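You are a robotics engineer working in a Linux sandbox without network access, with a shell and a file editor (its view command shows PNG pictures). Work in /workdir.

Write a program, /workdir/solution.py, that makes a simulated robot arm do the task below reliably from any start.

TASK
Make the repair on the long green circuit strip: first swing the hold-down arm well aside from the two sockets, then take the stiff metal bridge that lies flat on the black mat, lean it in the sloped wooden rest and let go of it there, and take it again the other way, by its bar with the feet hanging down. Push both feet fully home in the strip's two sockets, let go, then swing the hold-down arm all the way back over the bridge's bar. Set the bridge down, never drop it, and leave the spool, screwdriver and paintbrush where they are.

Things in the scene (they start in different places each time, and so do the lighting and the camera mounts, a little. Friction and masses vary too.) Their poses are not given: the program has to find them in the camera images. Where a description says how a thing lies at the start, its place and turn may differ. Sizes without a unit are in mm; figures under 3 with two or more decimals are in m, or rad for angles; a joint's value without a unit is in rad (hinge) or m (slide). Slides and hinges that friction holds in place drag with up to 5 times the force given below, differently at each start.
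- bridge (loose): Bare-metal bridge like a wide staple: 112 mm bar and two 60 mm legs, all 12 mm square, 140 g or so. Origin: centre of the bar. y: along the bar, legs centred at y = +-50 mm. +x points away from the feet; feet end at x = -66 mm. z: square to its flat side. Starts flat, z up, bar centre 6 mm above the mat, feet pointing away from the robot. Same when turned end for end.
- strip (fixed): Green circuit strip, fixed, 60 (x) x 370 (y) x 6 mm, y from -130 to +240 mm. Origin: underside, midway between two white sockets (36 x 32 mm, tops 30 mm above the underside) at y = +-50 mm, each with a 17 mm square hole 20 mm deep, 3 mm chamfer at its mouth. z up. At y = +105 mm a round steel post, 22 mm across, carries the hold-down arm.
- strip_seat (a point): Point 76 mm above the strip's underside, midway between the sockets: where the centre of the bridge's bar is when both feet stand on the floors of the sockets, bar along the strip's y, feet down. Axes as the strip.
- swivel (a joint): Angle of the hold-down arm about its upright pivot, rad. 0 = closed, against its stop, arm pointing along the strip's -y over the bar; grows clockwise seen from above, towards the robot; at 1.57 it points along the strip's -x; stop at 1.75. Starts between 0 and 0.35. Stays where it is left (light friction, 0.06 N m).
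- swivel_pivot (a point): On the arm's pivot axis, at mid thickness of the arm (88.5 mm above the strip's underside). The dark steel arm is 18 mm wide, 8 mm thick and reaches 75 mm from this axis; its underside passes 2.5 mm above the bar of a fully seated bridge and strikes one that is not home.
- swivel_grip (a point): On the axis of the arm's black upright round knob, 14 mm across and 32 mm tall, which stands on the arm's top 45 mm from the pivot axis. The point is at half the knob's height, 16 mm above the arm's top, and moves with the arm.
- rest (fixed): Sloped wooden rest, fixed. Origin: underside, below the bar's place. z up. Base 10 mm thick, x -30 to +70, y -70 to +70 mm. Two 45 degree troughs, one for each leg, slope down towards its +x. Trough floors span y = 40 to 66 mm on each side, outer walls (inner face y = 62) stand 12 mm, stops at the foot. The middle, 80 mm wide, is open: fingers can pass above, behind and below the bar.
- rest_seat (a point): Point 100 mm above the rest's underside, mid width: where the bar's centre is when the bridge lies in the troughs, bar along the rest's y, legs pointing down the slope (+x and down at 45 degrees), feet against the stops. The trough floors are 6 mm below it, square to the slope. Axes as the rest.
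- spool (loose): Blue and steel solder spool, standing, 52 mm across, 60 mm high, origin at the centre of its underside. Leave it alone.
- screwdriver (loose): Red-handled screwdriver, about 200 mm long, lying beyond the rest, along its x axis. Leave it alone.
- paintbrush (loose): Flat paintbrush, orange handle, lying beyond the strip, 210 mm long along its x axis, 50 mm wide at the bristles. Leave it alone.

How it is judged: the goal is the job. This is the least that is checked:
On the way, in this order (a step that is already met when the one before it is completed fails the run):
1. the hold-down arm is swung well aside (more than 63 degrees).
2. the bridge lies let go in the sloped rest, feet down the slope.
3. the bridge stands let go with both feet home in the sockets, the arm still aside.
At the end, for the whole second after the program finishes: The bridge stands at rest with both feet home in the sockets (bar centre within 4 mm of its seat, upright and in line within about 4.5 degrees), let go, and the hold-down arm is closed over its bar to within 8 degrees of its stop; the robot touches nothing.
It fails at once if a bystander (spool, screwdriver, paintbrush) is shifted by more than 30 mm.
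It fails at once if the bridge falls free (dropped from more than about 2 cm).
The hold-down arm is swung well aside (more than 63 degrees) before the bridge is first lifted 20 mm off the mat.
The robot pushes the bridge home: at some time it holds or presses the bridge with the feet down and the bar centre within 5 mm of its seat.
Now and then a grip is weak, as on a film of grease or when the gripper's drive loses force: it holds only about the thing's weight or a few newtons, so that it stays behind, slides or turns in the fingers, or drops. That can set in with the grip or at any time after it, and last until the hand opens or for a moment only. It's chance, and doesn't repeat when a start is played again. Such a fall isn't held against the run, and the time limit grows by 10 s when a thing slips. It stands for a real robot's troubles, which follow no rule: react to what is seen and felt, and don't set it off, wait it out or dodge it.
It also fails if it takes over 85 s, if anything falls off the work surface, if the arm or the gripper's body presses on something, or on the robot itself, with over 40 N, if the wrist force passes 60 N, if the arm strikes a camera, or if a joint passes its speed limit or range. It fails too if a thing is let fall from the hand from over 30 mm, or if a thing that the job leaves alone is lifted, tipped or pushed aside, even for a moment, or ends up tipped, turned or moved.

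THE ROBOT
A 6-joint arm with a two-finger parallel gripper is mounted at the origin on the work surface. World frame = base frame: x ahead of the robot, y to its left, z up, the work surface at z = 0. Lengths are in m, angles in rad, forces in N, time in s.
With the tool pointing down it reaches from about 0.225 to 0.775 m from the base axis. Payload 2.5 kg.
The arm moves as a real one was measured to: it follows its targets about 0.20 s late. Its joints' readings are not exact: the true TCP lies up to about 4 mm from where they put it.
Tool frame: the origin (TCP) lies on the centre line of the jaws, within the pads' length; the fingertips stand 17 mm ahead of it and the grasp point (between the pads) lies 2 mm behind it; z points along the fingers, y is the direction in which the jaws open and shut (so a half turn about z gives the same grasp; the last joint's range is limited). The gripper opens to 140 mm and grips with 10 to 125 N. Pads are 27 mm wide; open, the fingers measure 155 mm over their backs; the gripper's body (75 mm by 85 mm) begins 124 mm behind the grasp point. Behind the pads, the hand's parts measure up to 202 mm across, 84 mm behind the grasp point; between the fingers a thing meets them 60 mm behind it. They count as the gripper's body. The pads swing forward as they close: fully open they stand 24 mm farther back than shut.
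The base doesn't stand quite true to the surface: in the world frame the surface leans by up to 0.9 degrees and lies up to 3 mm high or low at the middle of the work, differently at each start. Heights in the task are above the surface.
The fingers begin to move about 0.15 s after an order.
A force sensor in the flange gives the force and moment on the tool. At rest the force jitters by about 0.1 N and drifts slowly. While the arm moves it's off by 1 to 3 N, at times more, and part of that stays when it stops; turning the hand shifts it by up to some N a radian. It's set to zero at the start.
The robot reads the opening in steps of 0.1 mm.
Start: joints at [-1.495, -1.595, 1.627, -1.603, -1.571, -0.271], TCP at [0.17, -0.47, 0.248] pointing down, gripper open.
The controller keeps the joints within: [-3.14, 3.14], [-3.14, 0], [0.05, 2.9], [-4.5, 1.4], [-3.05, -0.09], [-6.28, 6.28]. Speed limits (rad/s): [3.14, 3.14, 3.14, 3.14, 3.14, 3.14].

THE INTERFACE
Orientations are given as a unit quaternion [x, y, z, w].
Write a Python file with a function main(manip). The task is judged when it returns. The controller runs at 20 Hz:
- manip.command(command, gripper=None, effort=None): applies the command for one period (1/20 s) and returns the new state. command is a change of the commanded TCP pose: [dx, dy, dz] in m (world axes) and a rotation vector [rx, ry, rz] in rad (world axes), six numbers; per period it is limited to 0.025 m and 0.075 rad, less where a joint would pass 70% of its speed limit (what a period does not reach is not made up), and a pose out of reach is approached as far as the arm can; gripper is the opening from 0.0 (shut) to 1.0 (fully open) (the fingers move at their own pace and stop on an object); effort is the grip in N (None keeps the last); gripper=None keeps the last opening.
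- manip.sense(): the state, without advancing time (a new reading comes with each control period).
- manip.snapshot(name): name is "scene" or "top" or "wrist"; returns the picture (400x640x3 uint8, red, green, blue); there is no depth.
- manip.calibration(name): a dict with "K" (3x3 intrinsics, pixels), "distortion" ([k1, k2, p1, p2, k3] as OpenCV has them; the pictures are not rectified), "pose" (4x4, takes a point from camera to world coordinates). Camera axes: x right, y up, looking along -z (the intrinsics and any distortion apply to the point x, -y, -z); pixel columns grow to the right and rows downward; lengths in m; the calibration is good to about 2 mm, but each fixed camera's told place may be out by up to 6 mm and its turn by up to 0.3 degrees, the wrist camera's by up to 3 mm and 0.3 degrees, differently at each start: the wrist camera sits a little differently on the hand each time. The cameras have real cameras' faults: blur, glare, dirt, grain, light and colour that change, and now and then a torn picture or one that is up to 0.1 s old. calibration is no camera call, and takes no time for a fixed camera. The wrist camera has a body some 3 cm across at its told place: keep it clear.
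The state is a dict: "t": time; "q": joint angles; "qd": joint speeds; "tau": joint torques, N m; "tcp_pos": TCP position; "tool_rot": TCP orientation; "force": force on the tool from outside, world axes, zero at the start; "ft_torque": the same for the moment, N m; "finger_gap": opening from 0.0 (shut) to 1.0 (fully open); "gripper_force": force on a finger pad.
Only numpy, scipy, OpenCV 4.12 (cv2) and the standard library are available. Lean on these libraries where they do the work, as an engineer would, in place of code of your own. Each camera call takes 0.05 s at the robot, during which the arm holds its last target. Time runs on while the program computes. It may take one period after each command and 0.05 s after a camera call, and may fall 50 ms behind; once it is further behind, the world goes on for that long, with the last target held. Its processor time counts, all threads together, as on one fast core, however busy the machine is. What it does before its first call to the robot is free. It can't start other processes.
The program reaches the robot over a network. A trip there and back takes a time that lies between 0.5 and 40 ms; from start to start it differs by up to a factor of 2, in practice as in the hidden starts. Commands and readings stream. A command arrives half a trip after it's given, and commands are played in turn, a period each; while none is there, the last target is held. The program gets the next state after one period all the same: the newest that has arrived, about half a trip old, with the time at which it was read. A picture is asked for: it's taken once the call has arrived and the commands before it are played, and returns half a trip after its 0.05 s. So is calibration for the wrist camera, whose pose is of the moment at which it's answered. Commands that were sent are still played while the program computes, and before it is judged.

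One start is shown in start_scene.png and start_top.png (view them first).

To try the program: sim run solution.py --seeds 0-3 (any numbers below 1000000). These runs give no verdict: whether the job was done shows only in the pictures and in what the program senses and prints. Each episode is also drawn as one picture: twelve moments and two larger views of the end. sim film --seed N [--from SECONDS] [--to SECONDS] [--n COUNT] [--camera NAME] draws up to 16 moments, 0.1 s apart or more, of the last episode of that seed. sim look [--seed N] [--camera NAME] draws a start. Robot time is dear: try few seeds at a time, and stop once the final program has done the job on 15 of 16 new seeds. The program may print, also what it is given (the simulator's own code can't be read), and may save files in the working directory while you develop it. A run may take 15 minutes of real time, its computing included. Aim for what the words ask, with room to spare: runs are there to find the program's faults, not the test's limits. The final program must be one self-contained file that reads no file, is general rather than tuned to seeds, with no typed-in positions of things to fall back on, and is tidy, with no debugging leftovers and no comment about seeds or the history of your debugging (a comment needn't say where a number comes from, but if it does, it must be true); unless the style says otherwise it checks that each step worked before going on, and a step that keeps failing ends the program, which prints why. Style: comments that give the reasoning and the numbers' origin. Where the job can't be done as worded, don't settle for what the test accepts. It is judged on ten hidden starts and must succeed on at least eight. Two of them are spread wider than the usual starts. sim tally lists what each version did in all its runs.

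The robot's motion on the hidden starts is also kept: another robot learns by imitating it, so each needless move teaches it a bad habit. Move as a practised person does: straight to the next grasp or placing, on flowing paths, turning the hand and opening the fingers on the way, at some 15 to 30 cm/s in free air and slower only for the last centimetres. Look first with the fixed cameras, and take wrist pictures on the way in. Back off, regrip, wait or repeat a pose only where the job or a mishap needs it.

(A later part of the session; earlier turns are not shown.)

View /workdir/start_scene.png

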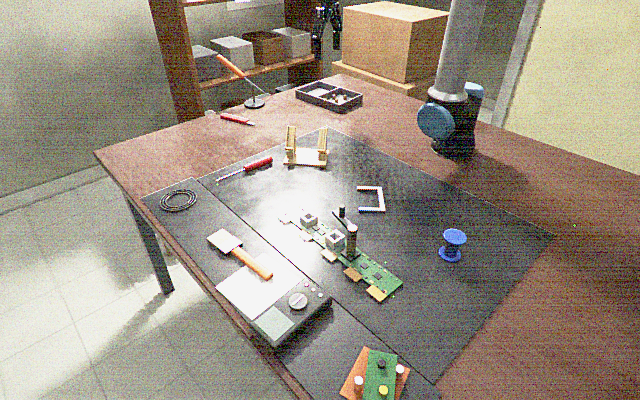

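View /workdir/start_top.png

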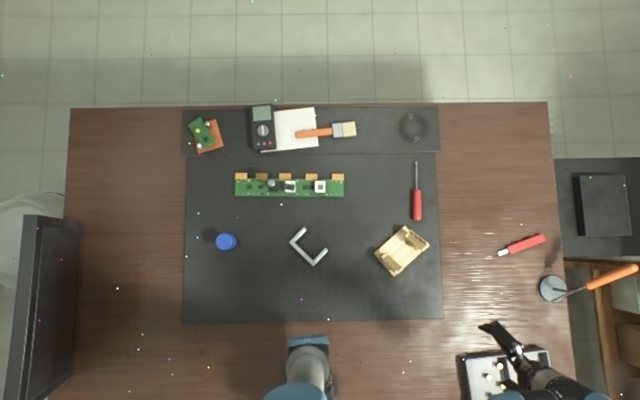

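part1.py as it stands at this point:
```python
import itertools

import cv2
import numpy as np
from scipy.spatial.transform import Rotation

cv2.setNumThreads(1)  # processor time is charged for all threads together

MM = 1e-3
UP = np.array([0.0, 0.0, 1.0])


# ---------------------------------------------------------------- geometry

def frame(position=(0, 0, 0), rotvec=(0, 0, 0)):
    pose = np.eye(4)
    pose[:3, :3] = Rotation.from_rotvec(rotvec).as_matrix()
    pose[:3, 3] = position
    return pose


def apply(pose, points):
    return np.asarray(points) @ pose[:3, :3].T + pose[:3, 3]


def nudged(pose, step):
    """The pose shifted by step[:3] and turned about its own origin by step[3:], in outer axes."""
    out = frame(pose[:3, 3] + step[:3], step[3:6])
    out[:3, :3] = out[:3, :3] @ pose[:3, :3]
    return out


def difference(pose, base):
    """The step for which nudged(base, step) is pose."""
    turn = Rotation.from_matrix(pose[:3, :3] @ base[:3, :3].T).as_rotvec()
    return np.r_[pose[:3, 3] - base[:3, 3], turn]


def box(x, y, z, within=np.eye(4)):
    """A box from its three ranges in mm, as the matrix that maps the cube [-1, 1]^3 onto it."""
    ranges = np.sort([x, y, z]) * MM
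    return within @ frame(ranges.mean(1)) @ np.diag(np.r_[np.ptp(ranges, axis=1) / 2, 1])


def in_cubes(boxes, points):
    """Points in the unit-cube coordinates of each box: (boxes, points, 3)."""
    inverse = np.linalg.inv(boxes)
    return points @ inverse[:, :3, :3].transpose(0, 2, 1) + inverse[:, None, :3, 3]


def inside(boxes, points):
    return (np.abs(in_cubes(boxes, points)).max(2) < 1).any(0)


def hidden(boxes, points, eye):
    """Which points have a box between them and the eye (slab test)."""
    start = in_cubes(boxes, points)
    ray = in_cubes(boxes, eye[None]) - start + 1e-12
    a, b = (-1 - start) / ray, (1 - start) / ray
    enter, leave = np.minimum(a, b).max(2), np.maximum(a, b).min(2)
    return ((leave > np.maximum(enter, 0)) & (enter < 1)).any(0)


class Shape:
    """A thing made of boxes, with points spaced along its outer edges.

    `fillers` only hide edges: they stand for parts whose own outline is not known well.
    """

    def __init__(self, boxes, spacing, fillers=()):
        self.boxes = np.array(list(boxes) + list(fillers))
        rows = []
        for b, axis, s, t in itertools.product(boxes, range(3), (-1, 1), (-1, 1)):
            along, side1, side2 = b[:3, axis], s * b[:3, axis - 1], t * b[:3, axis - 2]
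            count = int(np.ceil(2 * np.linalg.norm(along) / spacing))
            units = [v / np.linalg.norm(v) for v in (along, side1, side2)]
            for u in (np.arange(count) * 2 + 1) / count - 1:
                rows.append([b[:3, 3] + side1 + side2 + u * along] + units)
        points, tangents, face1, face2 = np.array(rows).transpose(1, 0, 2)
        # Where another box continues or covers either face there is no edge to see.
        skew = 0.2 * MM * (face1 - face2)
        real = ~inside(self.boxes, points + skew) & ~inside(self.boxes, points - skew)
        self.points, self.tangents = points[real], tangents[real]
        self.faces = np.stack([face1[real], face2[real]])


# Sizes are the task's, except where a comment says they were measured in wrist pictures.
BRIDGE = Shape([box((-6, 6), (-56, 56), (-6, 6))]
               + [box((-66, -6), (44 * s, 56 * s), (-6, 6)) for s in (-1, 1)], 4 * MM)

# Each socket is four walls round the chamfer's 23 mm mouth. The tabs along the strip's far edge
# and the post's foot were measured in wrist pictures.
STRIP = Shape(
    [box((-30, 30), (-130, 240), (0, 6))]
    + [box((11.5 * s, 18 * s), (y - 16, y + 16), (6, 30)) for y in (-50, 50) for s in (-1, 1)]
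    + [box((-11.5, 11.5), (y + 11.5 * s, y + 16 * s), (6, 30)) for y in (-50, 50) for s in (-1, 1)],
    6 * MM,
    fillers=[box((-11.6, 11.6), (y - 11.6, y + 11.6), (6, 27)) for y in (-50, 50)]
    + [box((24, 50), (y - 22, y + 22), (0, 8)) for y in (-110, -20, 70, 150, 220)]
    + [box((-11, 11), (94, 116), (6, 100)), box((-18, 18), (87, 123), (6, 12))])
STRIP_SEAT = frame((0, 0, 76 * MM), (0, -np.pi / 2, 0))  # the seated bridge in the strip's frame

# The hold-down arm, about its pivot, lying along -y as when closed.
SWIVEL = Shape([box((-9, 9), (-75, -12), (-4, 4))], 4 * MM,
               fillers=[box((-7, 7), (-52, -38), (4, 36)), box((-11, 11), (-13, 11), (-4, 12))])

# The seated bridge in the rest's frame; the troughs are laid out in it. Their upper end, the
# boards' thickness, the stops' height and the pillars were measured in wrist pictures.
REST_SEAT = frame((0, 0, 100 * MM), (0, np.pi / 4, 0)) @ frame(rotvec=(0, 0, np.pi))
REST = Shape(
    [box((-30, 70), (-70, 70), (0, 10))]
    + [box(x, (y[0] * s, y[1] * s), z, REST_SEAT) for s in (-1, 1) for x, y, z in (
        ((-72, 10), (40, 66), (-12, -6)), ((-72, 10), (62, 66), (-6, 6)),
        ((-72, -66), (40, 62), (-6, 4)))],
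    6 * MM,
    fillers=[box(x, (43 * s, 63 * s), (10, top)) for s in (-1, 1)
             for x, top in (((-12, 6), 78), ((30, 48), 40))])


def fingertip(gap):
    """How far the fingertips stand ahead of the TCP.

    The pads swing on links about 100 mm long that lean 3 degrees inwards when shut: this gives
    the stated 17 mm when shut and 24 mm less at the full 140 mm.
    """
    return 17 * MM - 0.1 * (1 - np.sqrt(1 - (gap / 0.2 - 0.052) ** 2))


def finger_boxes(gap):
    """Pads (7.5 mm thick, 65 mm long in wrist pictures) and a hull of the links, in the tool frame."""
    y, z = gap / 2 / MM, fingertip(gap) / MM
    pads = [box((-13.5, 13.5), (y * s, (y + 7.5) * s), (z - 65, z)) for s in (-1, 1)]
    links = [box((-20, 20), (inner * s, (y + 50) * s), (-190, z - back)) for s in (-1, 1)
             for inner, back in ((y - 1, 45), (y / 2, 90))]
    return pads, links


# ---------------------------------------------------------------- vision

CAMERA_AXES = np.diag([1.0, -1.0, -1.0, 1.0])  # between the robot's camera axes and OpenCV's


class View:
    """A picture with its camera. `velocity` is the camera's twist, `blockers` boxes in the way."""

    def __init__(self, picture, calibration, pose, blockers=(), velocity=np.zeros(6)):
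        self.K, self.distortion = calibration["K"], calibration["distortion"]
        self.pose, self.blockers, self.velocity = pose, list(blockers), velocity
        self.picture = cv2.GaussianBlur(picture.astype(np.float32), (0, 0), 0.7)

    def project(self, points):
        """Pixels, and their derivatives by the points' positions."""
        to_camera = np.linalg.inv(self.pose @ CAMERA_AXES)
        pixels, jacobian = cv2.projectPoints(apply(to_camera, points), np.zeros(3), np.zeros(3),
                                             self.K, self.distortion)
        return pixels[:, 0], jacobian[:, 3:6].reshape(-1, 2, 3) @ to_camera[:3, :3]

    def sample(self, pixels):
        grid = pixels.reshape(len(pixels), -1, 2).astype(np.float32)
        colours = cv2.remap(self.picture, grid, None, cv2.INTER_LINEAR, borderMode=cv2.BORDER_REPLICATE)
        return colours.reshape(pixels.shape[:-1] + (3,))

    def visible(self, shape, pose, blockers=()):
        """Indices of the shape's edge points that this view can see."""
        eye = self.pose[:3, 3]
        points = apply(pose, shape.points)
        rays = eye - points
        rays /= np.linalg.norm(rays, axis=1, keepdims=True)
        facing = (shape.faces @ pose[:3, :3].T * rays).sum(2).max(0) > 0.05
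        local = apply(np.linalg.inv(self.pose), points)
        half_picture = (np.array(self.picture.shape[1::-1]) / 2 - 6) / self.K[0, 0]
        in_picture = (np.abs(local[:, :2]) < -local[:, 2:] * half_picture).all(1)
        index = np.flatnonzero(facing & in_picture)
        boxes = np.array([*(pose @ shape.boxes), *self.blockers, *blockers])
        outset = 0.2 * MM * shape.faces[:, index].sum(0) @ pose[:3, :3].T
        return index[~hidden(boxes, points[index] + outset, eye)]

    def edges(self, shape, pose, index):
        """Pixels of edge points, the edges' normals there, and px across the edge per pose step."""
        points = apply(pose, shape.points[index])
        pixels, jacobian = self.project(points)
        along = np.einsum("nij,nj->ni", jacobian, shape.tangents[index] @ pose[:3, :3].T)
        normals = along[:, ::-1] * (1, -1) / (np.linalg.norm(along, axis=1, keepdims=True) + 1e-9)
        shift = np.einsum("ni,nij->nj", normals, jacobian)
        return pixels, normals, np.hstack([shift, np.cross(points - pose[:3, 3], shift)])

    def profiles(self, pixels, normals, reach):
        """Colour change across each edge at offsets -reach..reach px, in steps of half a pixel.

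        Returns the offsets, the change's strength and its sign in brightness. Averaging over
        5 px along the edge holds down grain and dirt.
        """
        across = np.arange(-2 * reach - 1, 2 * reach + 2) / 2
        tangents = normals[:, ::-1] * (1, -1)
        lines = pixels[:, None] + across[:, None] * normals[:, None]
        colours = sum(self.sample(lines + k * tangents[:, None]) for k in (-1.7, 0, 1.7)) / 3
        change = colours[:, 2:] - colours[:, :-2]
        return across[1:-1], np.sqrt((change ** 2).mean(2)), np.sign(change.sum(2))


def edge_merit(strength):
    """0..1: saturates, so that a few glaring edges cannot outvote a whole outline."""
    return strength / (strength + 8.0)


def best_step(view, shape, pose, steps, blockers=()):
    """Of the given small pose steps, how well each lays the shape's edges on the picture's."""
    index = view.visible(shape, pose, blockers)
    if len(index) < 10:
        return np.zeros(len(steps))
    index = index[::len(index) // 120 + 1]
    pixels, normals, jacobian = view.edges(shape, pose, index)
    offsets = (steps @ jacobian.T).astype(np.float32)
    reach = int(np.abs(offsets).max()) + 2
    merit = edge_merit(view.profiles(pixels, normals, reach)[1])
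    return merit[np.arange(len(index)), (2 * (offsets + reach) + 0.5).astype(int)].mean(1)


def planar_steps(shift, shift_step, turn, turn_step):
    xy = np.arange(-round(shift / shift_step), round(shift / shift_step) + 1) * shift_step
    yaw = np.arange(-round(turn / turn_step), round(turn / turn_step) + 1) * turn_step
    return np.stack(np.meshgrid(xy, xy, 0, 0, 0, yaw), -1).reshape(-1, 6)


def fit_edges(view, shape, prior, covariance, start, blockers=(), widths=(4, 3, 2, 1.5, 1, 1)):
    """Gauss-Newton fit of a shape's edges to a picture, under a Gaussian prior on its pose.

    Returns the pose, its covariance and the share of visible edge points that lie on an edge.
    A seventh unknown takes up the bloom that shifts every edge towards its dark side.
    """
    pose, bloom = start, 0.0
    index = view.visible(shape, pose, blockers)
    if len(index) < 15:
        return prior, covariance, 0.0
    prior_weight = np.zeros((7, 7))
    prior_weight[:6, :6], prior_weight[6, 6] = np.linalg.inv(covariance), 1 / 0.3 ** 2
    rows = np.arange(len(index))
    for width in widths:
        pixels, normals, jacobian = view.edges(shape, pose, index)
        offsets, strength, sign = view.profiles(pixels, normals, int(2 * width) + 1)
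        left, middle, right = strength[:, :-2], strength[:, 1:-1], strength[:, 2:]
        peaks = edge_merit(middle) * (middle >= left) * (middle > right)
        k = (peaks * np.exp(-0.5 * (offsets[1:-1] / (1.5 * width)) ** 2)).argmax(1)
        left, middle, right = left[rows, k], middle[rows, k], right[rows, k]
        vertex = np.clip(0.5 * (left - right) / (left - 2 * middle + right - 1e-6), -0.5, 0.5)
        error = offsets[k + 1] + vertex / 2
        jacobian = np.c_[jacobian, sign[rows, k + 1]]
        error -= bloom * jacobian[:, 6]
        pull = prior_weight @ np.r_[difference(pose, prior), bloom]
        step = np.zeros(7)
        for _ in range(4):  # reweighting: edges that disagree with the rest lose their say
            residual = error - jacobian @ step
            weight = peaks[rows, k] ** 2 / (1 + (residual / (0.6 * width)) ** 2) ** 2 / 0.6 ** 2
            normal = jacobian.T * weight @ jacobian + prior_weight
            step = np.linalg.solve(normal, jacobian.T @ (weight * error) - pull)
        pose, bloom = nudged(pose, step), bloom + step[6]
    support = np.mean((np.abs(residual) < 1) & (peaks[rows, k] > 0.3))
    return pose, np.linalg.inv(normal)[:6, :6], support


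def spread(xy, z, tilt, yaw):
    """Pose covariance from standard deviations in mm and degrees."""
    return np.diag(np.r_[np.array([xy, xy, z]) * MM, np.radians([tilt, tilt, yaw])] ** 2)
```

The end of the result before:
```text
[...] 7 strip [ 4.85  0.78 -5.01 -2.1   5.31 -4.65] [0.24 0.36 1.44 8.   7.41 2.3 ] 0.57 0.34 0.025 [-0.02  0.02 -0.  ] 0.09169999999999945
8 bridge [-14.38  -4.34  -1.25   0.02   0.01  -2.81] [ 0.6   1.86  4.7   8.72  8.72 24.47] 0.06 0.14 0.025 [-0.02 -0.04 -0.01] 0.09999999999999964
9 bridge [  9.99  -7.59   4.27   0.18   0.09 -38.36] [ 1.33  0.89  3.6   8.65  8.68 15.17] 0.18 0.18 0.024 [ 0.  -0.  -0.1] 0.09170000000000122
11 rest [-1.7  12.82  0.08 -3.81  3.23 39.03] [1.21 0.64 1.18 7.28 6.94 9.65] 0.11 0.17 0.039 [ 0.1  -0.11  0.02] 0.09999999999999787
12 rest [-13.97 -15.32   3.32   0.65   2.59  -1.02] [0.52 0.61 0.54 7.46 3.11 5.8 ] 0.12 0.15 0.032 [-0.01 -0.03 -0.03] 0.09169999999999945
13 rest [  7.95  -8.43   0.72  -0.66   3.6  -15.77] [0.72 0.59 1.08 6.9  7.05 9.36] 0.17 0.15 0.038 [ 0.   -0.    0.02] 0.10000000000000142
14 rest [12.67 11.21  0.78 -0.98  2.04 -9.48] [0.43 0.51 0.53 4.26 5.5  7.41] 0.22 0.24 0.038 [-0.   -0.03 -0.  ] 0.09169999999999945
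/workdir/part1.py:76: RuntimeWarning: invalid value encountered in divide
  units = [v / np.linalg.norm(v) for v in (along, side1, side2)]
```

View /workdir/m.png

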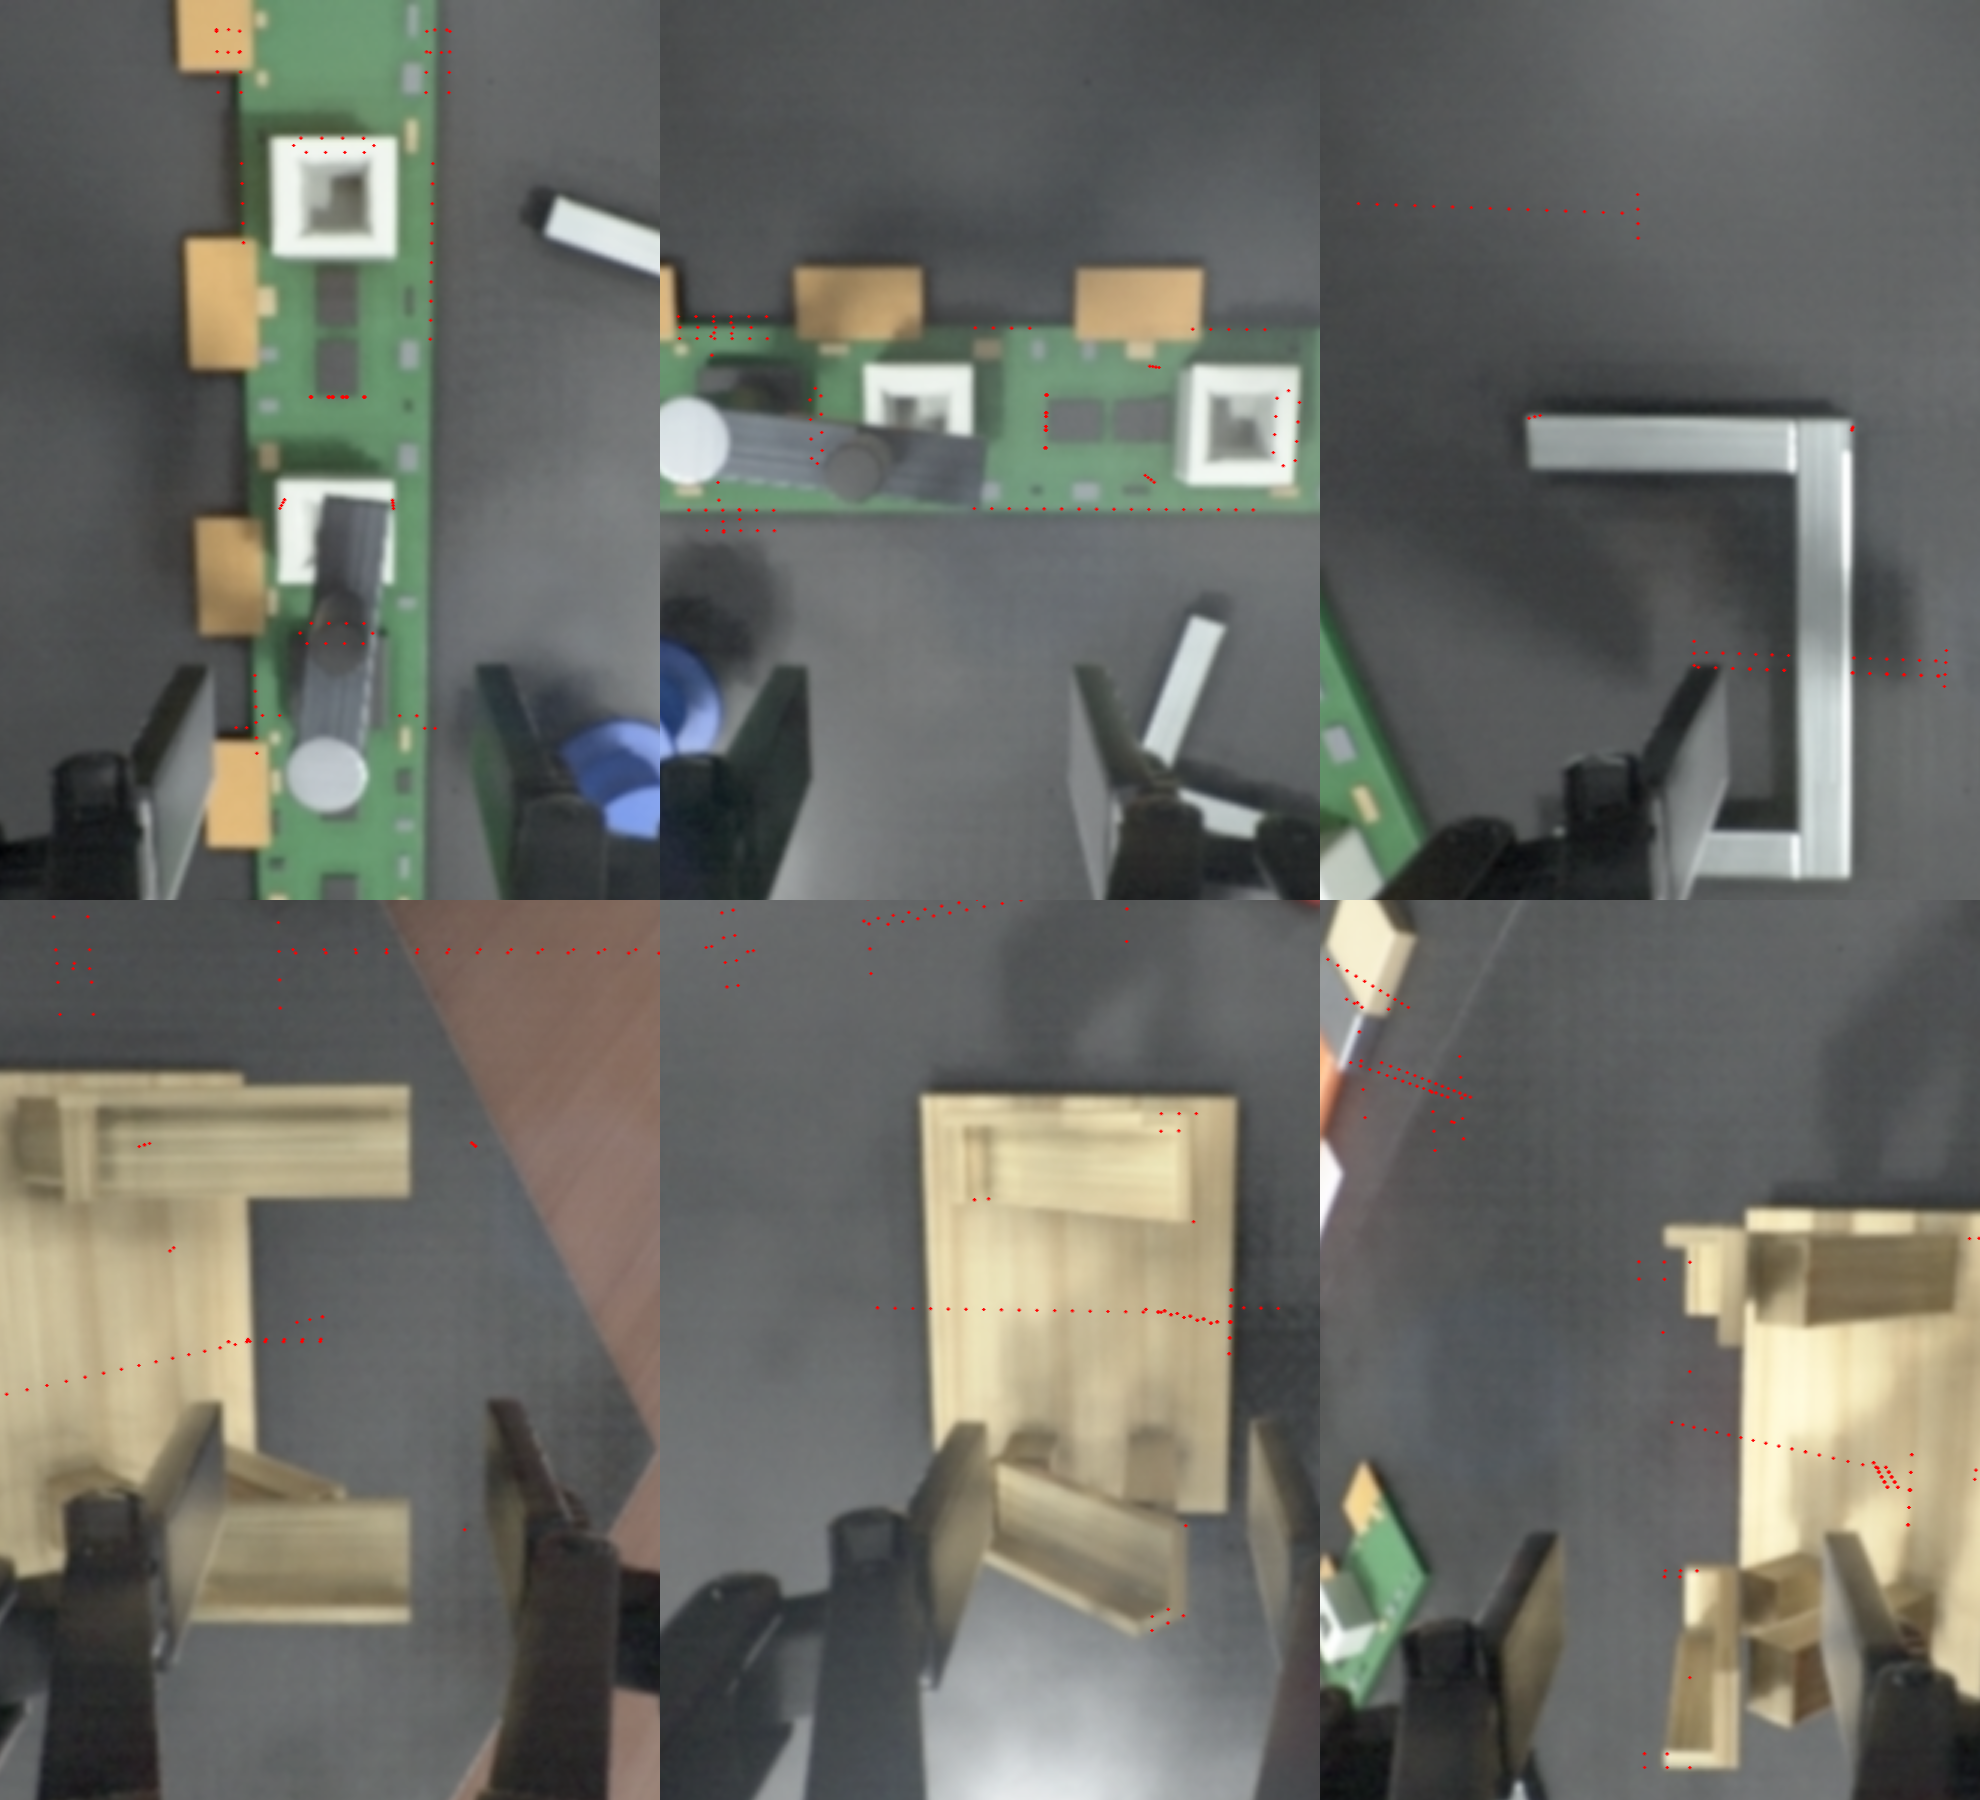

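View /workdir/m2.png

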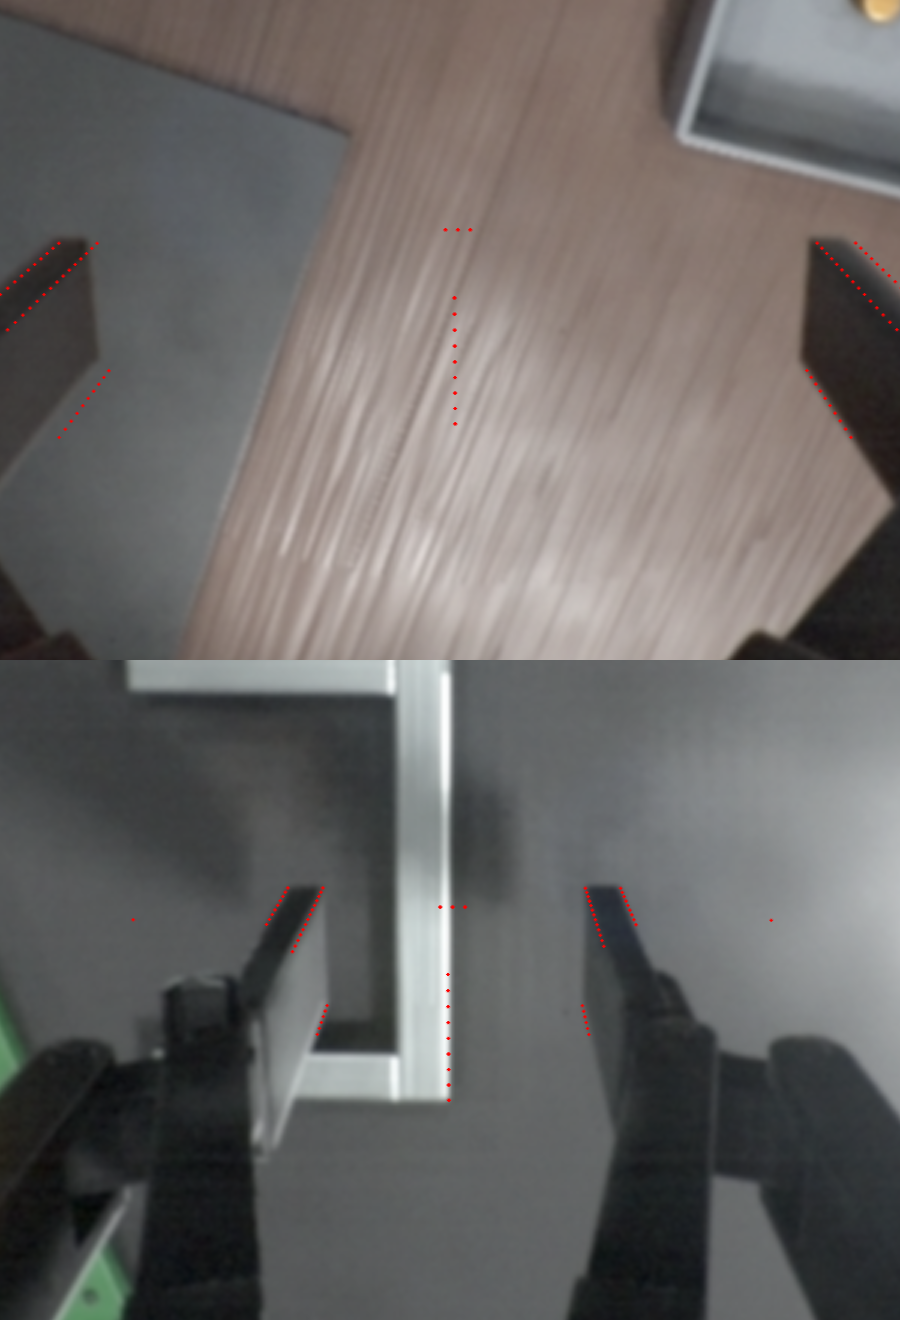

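```bash
cd /workdir; sed -i 's/s \* b\[:3, axis - 1\], t \* b\[:3, axis - 2\]/s * b[:3, (axis + 1) % 3], t * b[:3, (axis + 2) % 3]/' part1.py; sed -i '/^print(\[(round/d' t4.py; python3 t4.py
```

View /workdir/m.png

View /workdir/m2.png

```text
hand 0 [-2.96 -0.25  2.46  1.37  0.3  -2.07] [0.24 0.23 0.9  3.27 3.41 2.93] 0.43617021276595747
hand 1 [-1.63 -1.59 -0.88  0.24  0.05 -0.26] [0.36 0.14 1.07 3.3  3.47 3.3 ] 0.6987951807228916
hand 2 [-2.28 -1.73 -0.37  0.32 -0.12 -0.86] [0.29 0.13 1.09 3.28 3.46 3.29] 0.8313253012048193
hand 7 [-1.91 -1.88 -1.92 -0.68  0.01 -0.06] [0.3  0.11 0.95 3.3  3.47 3.16] 0.6626506024096386
hand 9 [-2.24 -1.9  -0.21 -0.51 -0.17 -0.28] [0.25 0.1  0.88 3.29 3.46 3.17] 0.9382716049382716
hand 10 [-1.89 -2.25 -0.57 -0.2  -0.07 -0.07] [0.8  0.29 1.92 3.47 3.49 3.49] 0.5
hand 11 [-1.63 -1.61 -0.14  0.6  -0.13  0.2 ] [0.34 0.17 1.33 3.35 3.48 3.33] 0.6024096385542169
hand 14 [-2.04 -2.14 -1.67 -1.18 -0.29 -0.55] [0.21 0.1  0.95 3.14 3.44 3.14] 0.8433734939759037
1 strip [  8.11 -11.01   3.03  -0.14   4.63  -3.09] [0.16 0.19 1.16 4.5  6.41 1.2 ] 0.86 0.56 0.033 [0.04 0.07 0.01] 0.09160000000000057
2 strip [  7.96 -11.14   4.2   -1.25   7.06  -3.84] [0.12 0.15 0.78 3.28 5.48 1.01] 0.82 0.56 0.035 [ 0.01  0.01 -0.11] 0.10000000000000053
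3 strip [  8.08 -11.36  -0.51  -2.69   9.17  -3.99] [0.14 0.25 1.56 5.64 5.81 1.  ] 0.73 0.50 0.046 [ 1.55 -8.05  0.01] 0.09170000000000034
4 strip [  8.33 -13.93   1.68   1.57   9.87  -3.96] [0.16 0.67 2.06 5.24 5.8  1.  ] 0.71 0.49 0.033 [ 1.72 -9.03 -0.01] 0.09169999999999945
5 strip [  8.9  -17.88   5.36   3.21   6.35  -3.95] [0.13 0.17 0.57 2.53 5.73 1.04] 0.87 0.48 0.039 [  2.01 -10.6   -0.01] 0.09999999999999964
5 bridge [ 10.83 -16.82   7.97   2.91  -0.87 -12.41] [0.23 0.13 0.61 7.22 7.29 2.84] 0.76 0.47 0.038 [  2.01 -10.6   -0.01] 0.09999999999999964
6 strip [  7.07 -10.52   3.17   1.4    7.98  -4.03] [0.14 0.28 0.59 4.8  5.74 1.34] 0.91 0.61 0.041 [ 0.02 -0.06  0.01] 0.09999999999999964
6 bridge [  7.93  -9.52   4.98   1.33   5.13 -17.62] [0.3  0.18 0.69 7.68 7.64 3.64] 0.71 0.56 0.032 [ 0.02 -0.06  0.01] 0.09999999999999964
7 strip [ 6.88 -8.76  3.56 -2.    3.44 -3.87] [0.14 0.14 0.52 2.72 5.99 1.02] 0.79 0.46 0.040 [-0.02  0.02 -0.  ] 0.09169999999999945
8 bridge [  7.99  -9.45   4.26   5.2    0.39 -14.14] [0.12 0.19 0.85 7.7  8.52 2.72] 0.95 0.70 0.030 [-0.02 -0.04 -0.01] 0.09999999999999964
9 bridge [  8.04  -9.51   5.27   2.58  -0.12 -11.93] [0.11 0.15 0.67 6.69 8.27 2.23] 0.78 0.66 0.031 [ 0.  -0.  -0.1] 0.09170000000000122
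11 rest [ 9.69 -7.19  6.65 -1.21 17.12 -5.05] [0.34 0.31 0.51 4.26 3.4  3.4 ] 0.81 0.56 0.037 [ 0.1  -0.11  0.02] 0.09999999999999787
12 rest [  5.99 -11.71  -0.44  -3.5    6.68  -6.33] [0.32 0.31 0.57 5.24 4.16 3.59] 0.57 0.48 0.033 [-0.01 -0.03 -0.03] 0.09169999999999945
13 rest [ 6.95 -8.34  7.31 10.08  3.95 -9.66] [0.16 0.17 0.47 2.78 3.05 2.27] 0.81 0.51 0.039 [ 0.   -0.    0.02] 0.10000000000000142
14 rest [13.11  1.44 -6.83  0.46 14.51 -9.48] [0.35 0.56 0.8  2.53 2.54 2.86] 0.73 0.53 0.038 [-0.   -0.03 -0.  ] 0.09169999999999945
```

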